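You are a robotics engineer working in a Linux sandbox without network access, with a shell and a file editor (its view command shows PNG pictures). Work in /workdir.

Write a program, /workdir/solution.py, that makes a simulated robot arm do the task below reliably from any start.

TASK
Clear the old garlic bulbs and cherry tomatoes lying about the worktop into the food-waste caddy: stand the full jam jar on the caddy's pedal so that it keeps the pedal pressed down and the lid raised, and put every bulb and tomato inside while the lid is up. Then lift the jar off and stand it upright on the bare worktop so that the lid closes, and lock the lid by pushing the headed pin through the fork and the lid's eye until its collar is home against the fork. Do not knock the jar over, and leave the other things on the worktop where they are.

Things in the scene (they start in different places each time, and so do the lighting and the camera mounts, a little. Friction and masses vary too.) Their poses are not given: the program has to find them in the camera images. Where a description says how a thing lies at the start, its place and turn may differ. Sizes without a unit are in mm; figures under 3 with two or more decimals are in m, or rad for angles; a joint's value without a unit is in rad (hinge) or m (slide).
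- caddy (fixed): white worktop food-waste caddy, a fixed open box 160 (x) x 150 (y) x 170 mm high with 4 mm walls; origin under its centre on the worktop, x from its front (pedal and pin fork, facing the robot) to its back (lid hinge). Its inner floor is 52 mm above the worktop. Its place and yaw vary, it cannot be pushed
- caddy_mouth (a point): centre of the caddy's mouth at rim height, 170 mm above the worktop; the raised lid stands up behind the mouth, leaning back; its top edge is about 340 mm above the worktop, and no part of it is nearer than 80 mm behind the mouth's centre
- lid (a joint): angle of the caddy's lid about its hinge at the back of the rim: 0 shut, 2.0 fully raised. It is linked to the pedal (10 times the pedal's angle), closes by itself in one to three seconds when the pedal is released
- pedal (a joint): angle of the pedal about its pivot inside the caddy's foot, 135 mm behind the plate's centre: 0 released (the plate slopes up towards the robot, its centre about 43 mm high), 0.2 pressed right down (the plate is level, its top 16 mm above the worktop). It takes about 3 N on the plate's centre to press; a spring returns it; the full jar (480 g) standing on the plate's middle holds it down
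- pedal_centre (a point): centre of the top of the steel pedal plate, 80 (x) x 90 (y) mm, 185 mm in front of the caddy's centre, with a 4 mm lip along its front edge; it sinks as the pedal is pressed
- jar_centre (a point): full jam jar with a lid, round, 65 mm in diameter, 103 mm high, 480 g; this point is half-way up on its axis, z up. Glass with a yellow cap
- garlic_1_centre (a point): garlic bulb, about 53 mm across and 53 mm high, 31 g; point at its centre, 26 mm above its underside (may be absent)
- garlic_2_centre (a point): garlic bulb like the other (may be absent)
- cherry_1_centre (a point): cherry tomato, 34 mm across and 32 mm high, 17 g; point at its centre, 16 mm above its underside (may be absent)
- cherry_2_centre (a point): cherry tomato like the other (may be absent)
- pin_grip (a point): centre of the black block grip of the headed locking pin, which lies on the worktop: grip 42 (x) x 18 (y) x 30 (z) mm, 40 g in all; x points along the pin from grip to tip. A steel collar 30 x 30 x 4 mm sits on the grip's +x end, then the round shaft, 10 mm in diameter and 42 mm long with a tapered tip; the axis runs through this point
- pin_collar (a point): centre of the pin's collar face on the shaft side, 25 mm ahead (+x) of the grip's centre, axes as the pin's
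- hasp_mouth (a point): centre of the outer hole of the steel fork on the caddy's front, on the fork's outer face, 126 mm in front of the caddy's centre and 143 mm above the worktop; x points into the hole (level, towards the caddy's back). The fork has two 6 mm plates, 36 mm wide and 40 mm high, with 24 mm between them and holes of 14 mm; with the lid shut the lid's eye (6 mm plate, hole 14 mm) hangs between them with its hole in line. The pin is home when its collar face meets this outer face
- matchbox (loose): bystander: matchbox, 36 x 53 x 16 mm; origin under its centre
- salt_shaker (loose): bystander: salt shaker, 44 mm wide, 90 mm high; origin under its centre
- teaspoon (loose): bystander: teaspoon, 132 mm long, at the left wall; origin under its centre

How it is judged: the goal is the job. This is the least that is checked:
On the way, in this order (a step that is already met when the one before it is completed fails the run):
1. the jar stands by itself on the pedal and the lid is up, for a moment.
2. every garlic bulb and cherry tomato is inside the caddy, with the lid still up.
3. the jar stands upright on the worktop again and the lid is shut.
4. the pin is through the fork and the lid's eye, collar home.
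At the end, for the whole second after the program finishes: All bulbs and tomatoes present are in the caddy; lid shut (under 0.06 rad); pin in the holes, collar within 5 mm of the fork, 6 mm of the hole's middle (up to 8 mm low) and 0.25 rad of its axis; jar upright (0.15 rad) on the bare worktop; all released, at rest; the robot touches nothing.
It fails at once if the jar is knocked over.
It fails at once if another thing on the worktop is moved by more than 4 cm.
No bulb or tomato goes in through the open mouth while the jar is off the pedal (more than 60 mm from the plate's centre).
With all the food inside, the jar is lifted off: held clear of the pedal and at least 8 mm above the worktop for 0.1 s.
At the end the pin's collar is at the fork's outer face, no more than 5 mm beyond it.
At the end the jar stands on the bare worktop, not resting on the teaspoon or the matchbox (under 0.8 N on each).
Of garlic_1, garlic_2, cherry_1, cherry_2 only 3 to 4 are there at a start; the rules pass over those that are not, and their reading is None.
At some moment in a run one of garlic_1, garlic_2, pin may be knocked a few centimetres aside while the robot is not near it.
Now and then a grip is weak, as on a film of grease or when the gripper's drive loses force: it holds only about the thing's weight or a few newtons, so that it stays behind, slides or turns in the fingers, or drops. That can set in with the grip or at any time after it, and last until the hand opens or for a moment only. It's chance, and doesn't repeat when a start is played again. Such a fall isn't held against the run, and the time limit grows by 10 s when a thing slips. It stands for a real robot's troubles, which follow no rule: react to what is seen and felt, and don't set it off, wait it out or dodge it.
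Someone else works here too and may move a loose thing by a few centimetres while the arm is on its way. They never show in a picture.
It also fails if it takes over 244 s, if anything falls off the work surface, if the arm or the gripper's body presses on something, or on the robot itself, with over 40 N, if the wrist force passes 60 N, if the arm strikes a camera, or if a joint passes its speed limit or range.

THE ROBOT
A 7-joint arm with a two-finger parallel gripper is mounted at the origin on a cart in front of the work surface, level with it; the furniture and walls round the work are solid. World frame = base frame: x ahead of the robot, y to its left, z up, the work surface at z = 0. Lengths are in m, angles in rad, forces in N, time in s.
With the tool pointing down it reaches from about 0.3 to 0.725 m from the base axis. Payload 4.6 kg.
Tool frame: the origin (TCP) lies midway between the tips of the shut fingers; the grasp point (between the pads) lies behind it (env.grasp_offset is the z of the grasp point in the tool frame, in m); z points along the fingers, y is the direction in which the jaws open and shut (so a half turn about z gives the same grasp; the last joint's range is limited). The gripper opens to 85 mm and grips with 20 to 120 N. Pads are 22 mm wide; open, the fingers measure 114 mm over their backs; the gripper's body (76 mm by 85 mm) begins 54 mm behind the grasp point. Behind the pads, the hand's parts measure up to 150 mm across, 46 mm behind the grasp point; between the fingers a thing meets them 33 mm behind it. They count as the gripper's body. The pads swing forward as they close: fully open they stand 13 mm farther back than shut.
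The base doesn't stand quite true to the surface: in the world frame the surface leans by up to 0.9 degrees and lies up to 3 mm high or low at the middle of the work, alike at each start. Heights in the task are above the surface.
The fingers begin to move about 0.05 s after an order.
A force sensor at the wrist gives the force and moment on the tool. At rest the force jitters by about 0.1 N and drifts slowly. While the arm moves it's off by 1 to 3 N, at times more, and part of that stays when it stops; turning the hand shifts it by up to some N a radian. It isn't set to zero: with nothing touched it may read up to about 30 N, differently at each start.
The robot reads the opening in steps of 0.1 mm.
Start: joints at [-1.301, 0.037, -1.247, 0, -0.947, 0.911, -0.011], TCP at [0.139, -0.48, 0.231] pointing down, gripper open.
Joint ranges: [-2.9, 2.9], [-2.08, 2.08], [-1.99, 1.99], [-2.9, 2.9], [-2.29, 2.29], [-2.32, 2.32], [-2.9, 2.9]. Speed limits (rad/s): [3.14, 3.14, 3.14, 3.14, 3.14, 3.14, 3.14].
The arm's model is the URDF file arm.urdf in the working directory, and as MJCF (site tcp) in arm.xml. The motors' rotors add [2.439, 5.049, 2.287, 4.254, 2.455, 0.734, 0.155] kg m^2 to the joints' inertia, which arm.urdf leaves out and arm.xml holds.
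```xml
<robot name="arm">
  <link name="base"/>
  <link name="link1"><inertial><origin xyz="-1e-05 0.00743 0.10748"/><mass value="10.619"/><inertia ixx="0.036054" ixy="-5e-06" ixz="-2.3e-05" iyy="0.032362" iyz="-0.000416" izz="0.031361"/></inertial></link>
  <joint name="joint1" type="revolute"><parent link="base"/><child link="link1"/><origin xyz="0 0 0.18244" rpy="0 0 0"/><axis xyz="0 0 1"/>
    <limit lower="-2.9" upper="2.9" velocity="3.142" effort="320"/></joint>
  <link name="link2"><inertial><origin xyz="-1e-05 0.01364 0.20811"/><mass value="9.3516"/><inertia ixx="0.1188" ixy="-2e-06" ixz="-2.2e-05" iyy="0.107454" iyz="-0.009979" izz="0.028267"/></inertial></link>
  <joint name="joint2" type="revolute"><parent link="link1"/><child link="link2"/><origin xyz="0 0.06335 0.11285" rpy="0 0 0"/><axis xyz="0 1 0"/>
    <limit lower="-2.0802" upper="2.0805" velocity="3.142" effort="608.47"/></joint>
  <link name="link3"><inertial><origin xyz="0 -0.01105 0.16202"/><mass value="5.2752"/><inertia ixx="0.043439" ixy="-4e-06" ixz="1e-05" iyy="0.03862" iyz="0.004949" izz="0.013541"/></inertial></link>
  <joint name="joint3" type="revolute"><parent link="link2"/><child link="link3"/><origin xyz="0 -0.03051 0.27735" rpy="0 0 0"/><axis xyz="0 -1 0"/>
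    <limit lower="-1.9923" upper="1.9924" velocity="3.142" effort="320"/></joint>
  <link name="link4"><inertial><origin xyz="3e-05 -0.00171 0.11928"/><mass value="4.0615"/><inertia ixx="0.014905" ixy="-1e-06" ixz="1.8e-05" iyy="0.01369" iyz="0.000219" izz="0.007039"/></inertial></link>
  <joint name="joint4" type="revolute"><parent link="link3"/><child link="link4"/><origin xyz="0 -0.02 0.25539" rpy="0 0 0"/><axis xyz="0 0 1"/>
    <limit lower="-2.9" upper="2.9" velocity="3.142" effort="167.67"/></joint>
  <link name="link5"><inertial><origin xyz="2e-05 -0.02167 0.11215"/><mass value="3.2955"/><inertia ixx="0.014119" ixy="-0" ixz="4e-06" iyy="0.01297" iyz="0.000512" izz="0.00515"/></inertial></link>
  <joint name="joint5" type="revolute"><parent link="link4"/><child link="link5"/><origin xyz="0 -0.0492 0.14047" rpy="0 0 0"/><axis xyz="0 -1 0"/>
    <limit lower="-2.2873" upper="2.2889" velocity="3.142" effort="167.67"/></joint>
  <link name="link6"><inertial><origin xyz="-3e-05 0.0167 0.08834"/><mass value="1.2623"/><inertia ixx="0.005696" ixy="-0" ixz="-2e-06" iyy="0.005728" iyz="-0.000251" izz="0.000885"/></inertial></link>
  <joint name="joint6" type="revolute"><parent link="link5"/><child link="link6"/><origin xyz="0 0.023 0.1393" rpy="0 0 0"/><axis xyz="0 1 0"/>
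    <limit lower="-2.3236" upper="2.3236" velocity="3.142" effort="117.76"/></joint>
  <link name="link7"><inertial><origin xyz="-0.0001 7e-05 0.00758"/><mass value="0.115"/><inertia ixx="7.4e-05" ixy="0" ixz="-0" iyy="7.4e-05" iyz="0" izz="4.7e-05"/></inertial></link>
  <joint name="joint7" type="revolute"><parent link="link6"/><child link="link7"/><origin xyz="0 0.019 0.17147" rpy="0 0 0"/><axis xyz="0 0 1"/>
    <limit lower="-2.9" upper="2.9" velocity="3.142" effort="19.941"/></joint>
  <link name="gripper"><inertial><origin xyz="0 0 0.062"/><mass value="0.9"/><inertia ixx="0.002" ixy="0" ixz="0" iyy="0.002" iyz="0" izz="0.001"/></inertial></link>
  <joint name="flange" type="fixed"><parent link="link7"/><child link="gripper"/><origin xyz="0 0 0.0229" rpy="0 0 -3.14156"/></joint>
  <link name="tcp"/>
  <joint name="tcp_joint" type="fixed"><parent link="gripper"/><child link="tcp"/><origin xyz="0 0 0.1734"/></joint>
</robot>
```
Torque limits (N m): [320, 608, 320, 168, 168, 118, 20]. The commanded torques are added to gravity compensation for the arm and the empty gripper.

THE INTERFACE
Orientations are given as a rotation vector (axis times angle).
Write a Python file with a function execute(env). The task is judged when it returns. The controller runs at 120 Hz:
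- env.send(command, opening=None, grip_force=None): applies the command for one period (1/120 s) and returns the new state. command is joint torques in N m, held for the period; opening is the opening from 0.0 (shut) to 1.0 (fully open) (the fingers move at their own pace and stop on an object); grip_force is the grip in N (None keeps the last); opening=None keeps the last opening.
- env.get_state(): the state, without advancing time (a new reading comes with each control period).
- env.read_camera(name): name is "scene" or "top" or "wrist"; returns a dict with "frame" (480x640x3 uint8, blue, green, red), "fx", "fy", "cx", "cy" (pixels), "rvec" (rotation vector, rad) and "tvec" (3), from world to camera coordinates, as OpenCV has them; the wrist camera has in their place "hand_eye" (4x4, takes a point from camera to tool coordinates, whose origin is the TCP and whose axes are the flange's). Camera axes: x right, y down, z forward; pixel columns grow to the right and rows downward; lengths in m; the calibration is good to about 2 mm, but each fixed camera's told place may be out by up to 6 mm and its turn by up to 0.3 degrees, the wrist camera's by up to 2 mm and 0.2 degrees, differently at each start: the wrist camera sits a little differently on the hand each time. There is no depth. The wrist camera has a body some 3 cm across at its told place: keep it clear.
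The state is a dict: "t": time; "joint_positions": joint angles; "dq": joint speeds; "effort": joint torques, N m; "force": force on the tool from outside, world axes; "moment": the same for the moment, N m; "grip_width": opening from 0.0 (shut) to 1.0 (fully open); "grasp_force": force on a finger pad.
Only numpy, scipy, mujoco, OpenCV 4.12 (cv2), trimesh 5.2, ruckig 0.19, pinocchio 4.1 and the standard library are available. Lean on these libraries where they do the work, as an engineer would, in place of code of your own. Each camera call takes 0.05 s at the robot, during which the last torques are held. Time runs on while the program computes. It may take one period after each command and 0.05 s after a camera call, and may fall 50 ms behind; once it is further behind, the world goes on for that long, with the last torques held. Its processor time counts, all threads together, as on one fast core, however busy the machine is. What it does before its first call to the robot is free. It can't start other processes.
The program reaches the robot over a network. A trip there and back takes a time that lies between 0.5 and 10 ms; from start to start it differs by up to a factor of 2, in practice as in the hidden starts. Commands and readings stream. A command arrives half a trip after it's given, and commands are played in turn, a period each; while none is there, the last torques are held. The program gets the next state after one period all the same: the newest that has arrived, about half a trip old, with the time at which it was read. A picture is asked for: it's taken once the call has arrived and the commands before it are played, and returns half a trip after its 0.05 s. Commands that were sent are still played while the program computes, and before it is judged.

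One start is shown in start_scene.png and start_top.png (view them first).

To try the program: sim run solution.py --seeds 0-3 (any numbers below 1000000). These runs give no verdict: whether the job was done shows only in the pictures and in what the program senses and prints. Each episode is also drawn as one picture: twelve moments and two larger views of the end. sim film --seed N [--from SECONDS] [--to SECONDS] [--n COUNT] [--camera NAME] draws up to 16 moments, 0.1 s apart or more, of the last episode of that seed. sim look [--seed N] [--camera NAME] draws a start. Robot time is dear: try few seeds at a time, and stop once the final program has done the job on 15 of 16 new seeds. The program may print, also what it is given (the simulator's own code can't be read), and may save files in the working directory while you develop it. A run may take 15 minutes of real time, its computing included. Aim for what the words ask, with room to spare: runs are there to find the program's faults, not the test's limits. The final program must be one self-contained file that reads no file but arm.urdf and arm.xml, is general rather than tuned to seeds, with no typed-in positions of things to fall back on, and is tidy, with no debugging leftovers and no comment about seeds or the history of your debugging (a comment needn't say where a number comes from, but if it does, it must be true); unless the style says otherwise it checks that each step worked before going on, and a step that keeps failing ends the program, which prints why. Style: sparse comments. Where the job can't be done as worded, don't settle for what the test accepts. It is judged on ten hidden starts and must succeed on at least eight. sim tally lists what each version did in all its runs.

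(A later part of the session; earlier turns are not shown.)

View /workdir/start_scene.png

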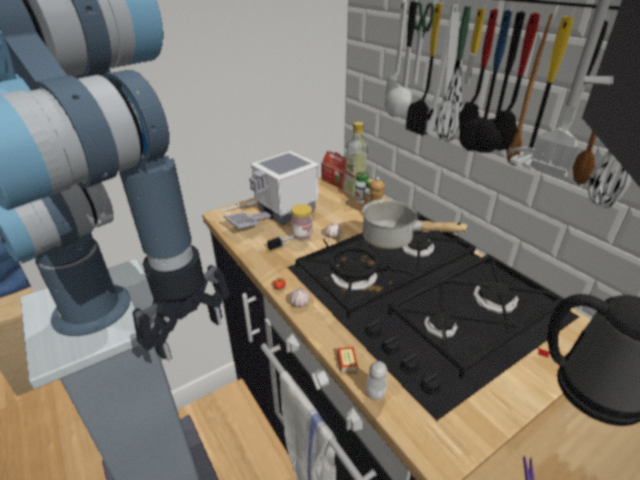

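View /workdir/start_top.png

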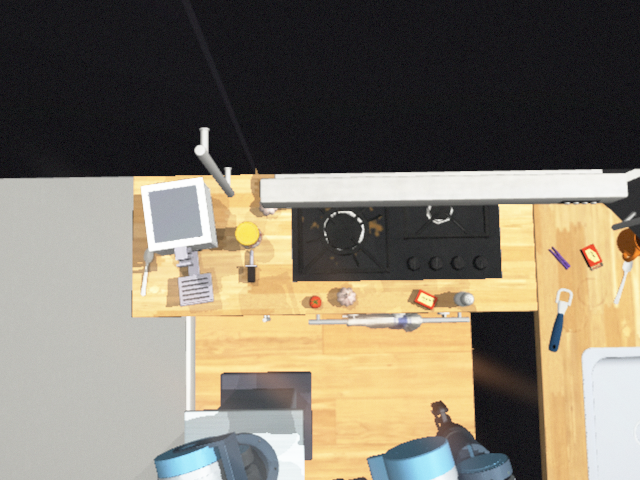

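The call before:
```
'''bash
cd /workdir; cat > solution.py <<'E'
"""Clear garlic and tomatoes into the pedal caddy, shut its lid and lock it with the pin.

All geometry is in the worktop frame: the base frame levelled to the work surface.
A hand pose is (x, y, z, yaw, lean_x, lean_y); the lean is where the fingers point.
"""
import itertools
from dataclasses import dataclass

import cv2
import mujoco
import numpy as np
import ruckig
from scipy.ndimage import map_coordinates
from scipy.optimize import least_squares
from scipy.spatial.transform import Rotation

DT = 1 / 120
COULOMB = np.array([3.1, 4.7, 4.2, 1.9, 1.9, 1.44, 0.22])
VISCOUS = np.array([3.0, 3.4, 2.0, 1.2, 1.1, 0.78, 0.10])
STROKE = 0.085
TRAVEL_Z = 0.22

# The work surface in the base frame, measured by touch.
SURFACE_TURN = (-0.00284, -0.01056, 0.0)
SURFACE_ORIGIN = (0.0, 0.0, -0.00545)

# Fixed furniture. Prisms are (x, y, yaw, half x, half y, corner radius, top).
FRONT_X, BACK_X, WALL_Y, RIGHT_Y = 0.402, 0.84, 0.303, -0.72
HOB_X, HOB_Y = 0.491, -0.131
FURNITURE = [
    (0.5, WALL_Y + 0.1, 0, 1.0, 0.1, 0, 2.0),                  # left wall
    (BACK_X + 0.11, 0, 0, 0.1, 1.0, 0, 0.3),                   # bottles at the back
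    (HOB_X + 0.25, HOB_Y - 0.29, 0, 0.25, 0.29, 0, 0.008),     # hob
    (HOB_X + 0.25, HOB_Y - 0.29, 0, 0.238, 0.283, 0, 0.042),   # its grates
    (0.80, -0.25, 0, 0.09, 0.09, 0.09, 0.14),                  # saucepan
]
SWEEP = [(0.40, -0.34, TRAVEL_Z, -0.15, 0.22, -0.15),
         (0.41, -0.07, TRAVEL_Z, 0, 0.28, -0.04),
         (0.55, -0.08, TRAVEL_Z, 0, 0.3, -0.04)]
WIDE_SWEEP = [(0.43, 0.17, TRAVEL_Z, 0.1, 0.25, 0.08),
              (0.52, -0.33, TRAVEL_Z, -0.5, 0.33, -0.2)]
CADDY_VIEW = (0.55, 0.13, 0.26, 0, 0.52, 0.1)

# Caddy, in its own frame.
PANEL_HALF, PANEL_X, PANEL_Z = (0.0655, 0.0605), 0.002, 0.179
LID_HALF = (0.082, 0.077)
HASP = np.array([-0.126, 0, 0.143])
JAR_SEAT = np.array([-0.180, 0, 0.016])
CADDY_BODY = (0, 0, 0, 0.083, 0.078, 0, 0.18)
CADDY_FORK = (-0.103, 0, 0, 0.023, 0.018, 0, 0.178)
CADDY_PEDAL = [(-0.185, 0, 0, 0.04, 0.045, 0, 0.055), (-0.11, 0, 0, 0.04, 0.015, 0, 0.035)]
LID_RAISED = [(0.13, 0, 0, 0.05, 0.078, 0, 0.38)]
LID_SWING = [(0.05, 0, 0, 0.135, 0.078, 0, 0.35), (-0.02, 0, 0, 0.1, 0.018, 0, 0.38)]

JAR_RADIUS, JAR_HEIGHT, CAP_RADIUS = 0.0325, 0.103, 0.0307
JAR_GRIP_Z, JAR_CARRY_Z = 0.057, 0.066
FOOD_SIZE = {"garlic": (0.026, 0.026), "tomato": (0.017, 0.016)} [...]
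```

View /workdir/a.png

```text
1607 [ 0.6562  0.0811 -0.1   ] [ 0.6546  0.0801 -0.1237] [ 0.6566  0.0801 -0.1261] [ 0.6568  0.0803 -0.1223] [ 1.5827  0.2876  0.8149 -2.4988 -3.6164  2.6407] [ 1.6458  0.1144  0.8827 -2.7105 -2.6743 -0.7915] [np.float64(1.0), np.float64(1.0), np.float64(1.0), np.float64(1.0)] 0.14831544699999988 0.09469010999999994
   [ 0.5479 -0.0509 -0.0014] Pin(frame=array([ 0.4439, -0.0297, -0.4847]), on_side=False) [] 0.071
   None None [] 0.025
   None None [] 0.024
   [ 0.5477 -0.0484  0.0025] None [] 0.025
   [ 0.5488 -0.0503  0.0042] Pin(frame=array([ 0.4451, -0.0307, -0.4597]), on_side=False) [('tomato', array([ 0.4501, -0.272 ])), ('tomato', array([ 0.6598, -0.0541]))] 0.045
   None None [('garlic', array([ 0.4523, -0.1698])), ('garlic', array([ 0.4498, -0.3796])), ('tomato', array([ 0.4511, -0.2727]))] 0.025
1723 [0.6543 0.1792 0.14  ] [0.6546 0.1802 0.1357] [0.6564 0.1786 0.134 ] [0.6564 0.1786 0.1354] [ 0.5621  1.1821  1.3919 -0.8584  0.49    2.9653] [ 0.6802  1.0316  1.3353 -1.3103  1.2461  1.8146] [np.float64(1.0), np.float64(1.0), np.float64(0.97), np.float64(1.0)] 0.23479744499999988 0.11891123500000012
   None Pin(frame=array([ 0.4807, -0.0369,  0.0334]), on_side=False) [] 0.107
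   [ 0.6072 -0.0349  0.0033] Pin(frame=array([ 0.4803, -0.036 ,  0.0092]), on_side=False) [] 0.046
   None None [('garlic', array([0.3915, 0.0744]))] 0.041
   [ 0.6069 -0.0376  0.0005] None [('garlic', array([ 0.7031, -0.0677]))] 0.024
   [ 0.6064 -0.0381  0.0029] Pin(frame=array([ 0.4807, -0.0387,  0.0674]), on_side=False) [('garlic', array([ 0.7033, -0.0694]))] 0.041
   None None [('garlic', array([ 0.45  , -0.1675])), ('garlic', array([ 0.5156, -0.5355])), ('garlic', array([ 0.5123, -0.4176])), ('tomato', array([ 0.4354, -0.3361]))] 0.045
1708 [ 0.6716  0.0791 -0.06  ] [ 0.6697  0.0797 -0.065 ] [ 0.6679  0.0805 -0.0644] [ 0.6679  0.0805 -0.0647] [-2.0695 -0.8027  0.059   1.1243  0.7211 -0.2943] [-1.7613 -0.5929  0.0855 -0.3612 -0.1784 -0.078 ] [np.float64(1.0), np.float64(1.0), np.float64(1.0), np.float64(1.0)] 0.13707312699999985 0.05798957799999993
   [ 0.6005 -0.0709 -0.0042] Pin(frame=array([ 0.4584, -0.0208, -0.4042]), on_side=False) [('tomato', array([ 0.4481, -0.1046]))] 0.046
   None None [] 0.024
   None Pin(frame=array([ 0.459 , -0.0228, -0.393 ]), on_side=False) [] 0.044
   [ 0.5995 -0.0656  0.0045] None [] 0.025
   [ 0.5996 -0.0679  0.0034] Pin(frame=array([ 0.4585, -0.0225, -0.3719]), on_side=False) [('garlic', array([ 0.4552, -0.2732])), ('garlic', array([ 0.7007, -0.0672])), ('tomato', array([ 0.449 , -0.1061]))] 0.042
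   None None [('garlic', array([ 0.451 , -0.2769])), ('tomato', array([ 0.4489, -0.1072])), ('tomato', array([ 0.4384, -0.3593]))] 0.05
2036 [ 0.6289  0.1596 -0.02  ] [ 0.6294  0.1602 -0.0354] [ 0.63    0.1607 -0.0359] [ 0.63    0.1607 -0.0379] [-0.0067 -0.8103  2.5926 -1.6855  1.0669  0.3999] [ 0.0033 -0.6905  2.6175 -1.8272  0.4171  2.3699] [np.float64(1.0), np.float64(1.0), np.float64(1.0), np.float64(1.0)] 0.1551437980000001 0.0679886810000001
   None None [] 0.024
   None None [] 0.025
   None None [] 0.024
   [ 0.6332 -0.0363  0.0031] Pin(frame=array([ 0.54  , -0.0534,  0.0961]), on_side=False) [] 0.052
   [ 0.6326 -0.0381  0.0025] Pin(frame=array([ 0.5394, -0.0539,  0.1378]), on_side=False) [('tomato', array([ 0.701 , -0.0744]))] 0.05
   None None [('garlic', array([ 0.4462, -0.1636])), ('tomato', array([ 0.4416, -0.3262]))] 0.051
```

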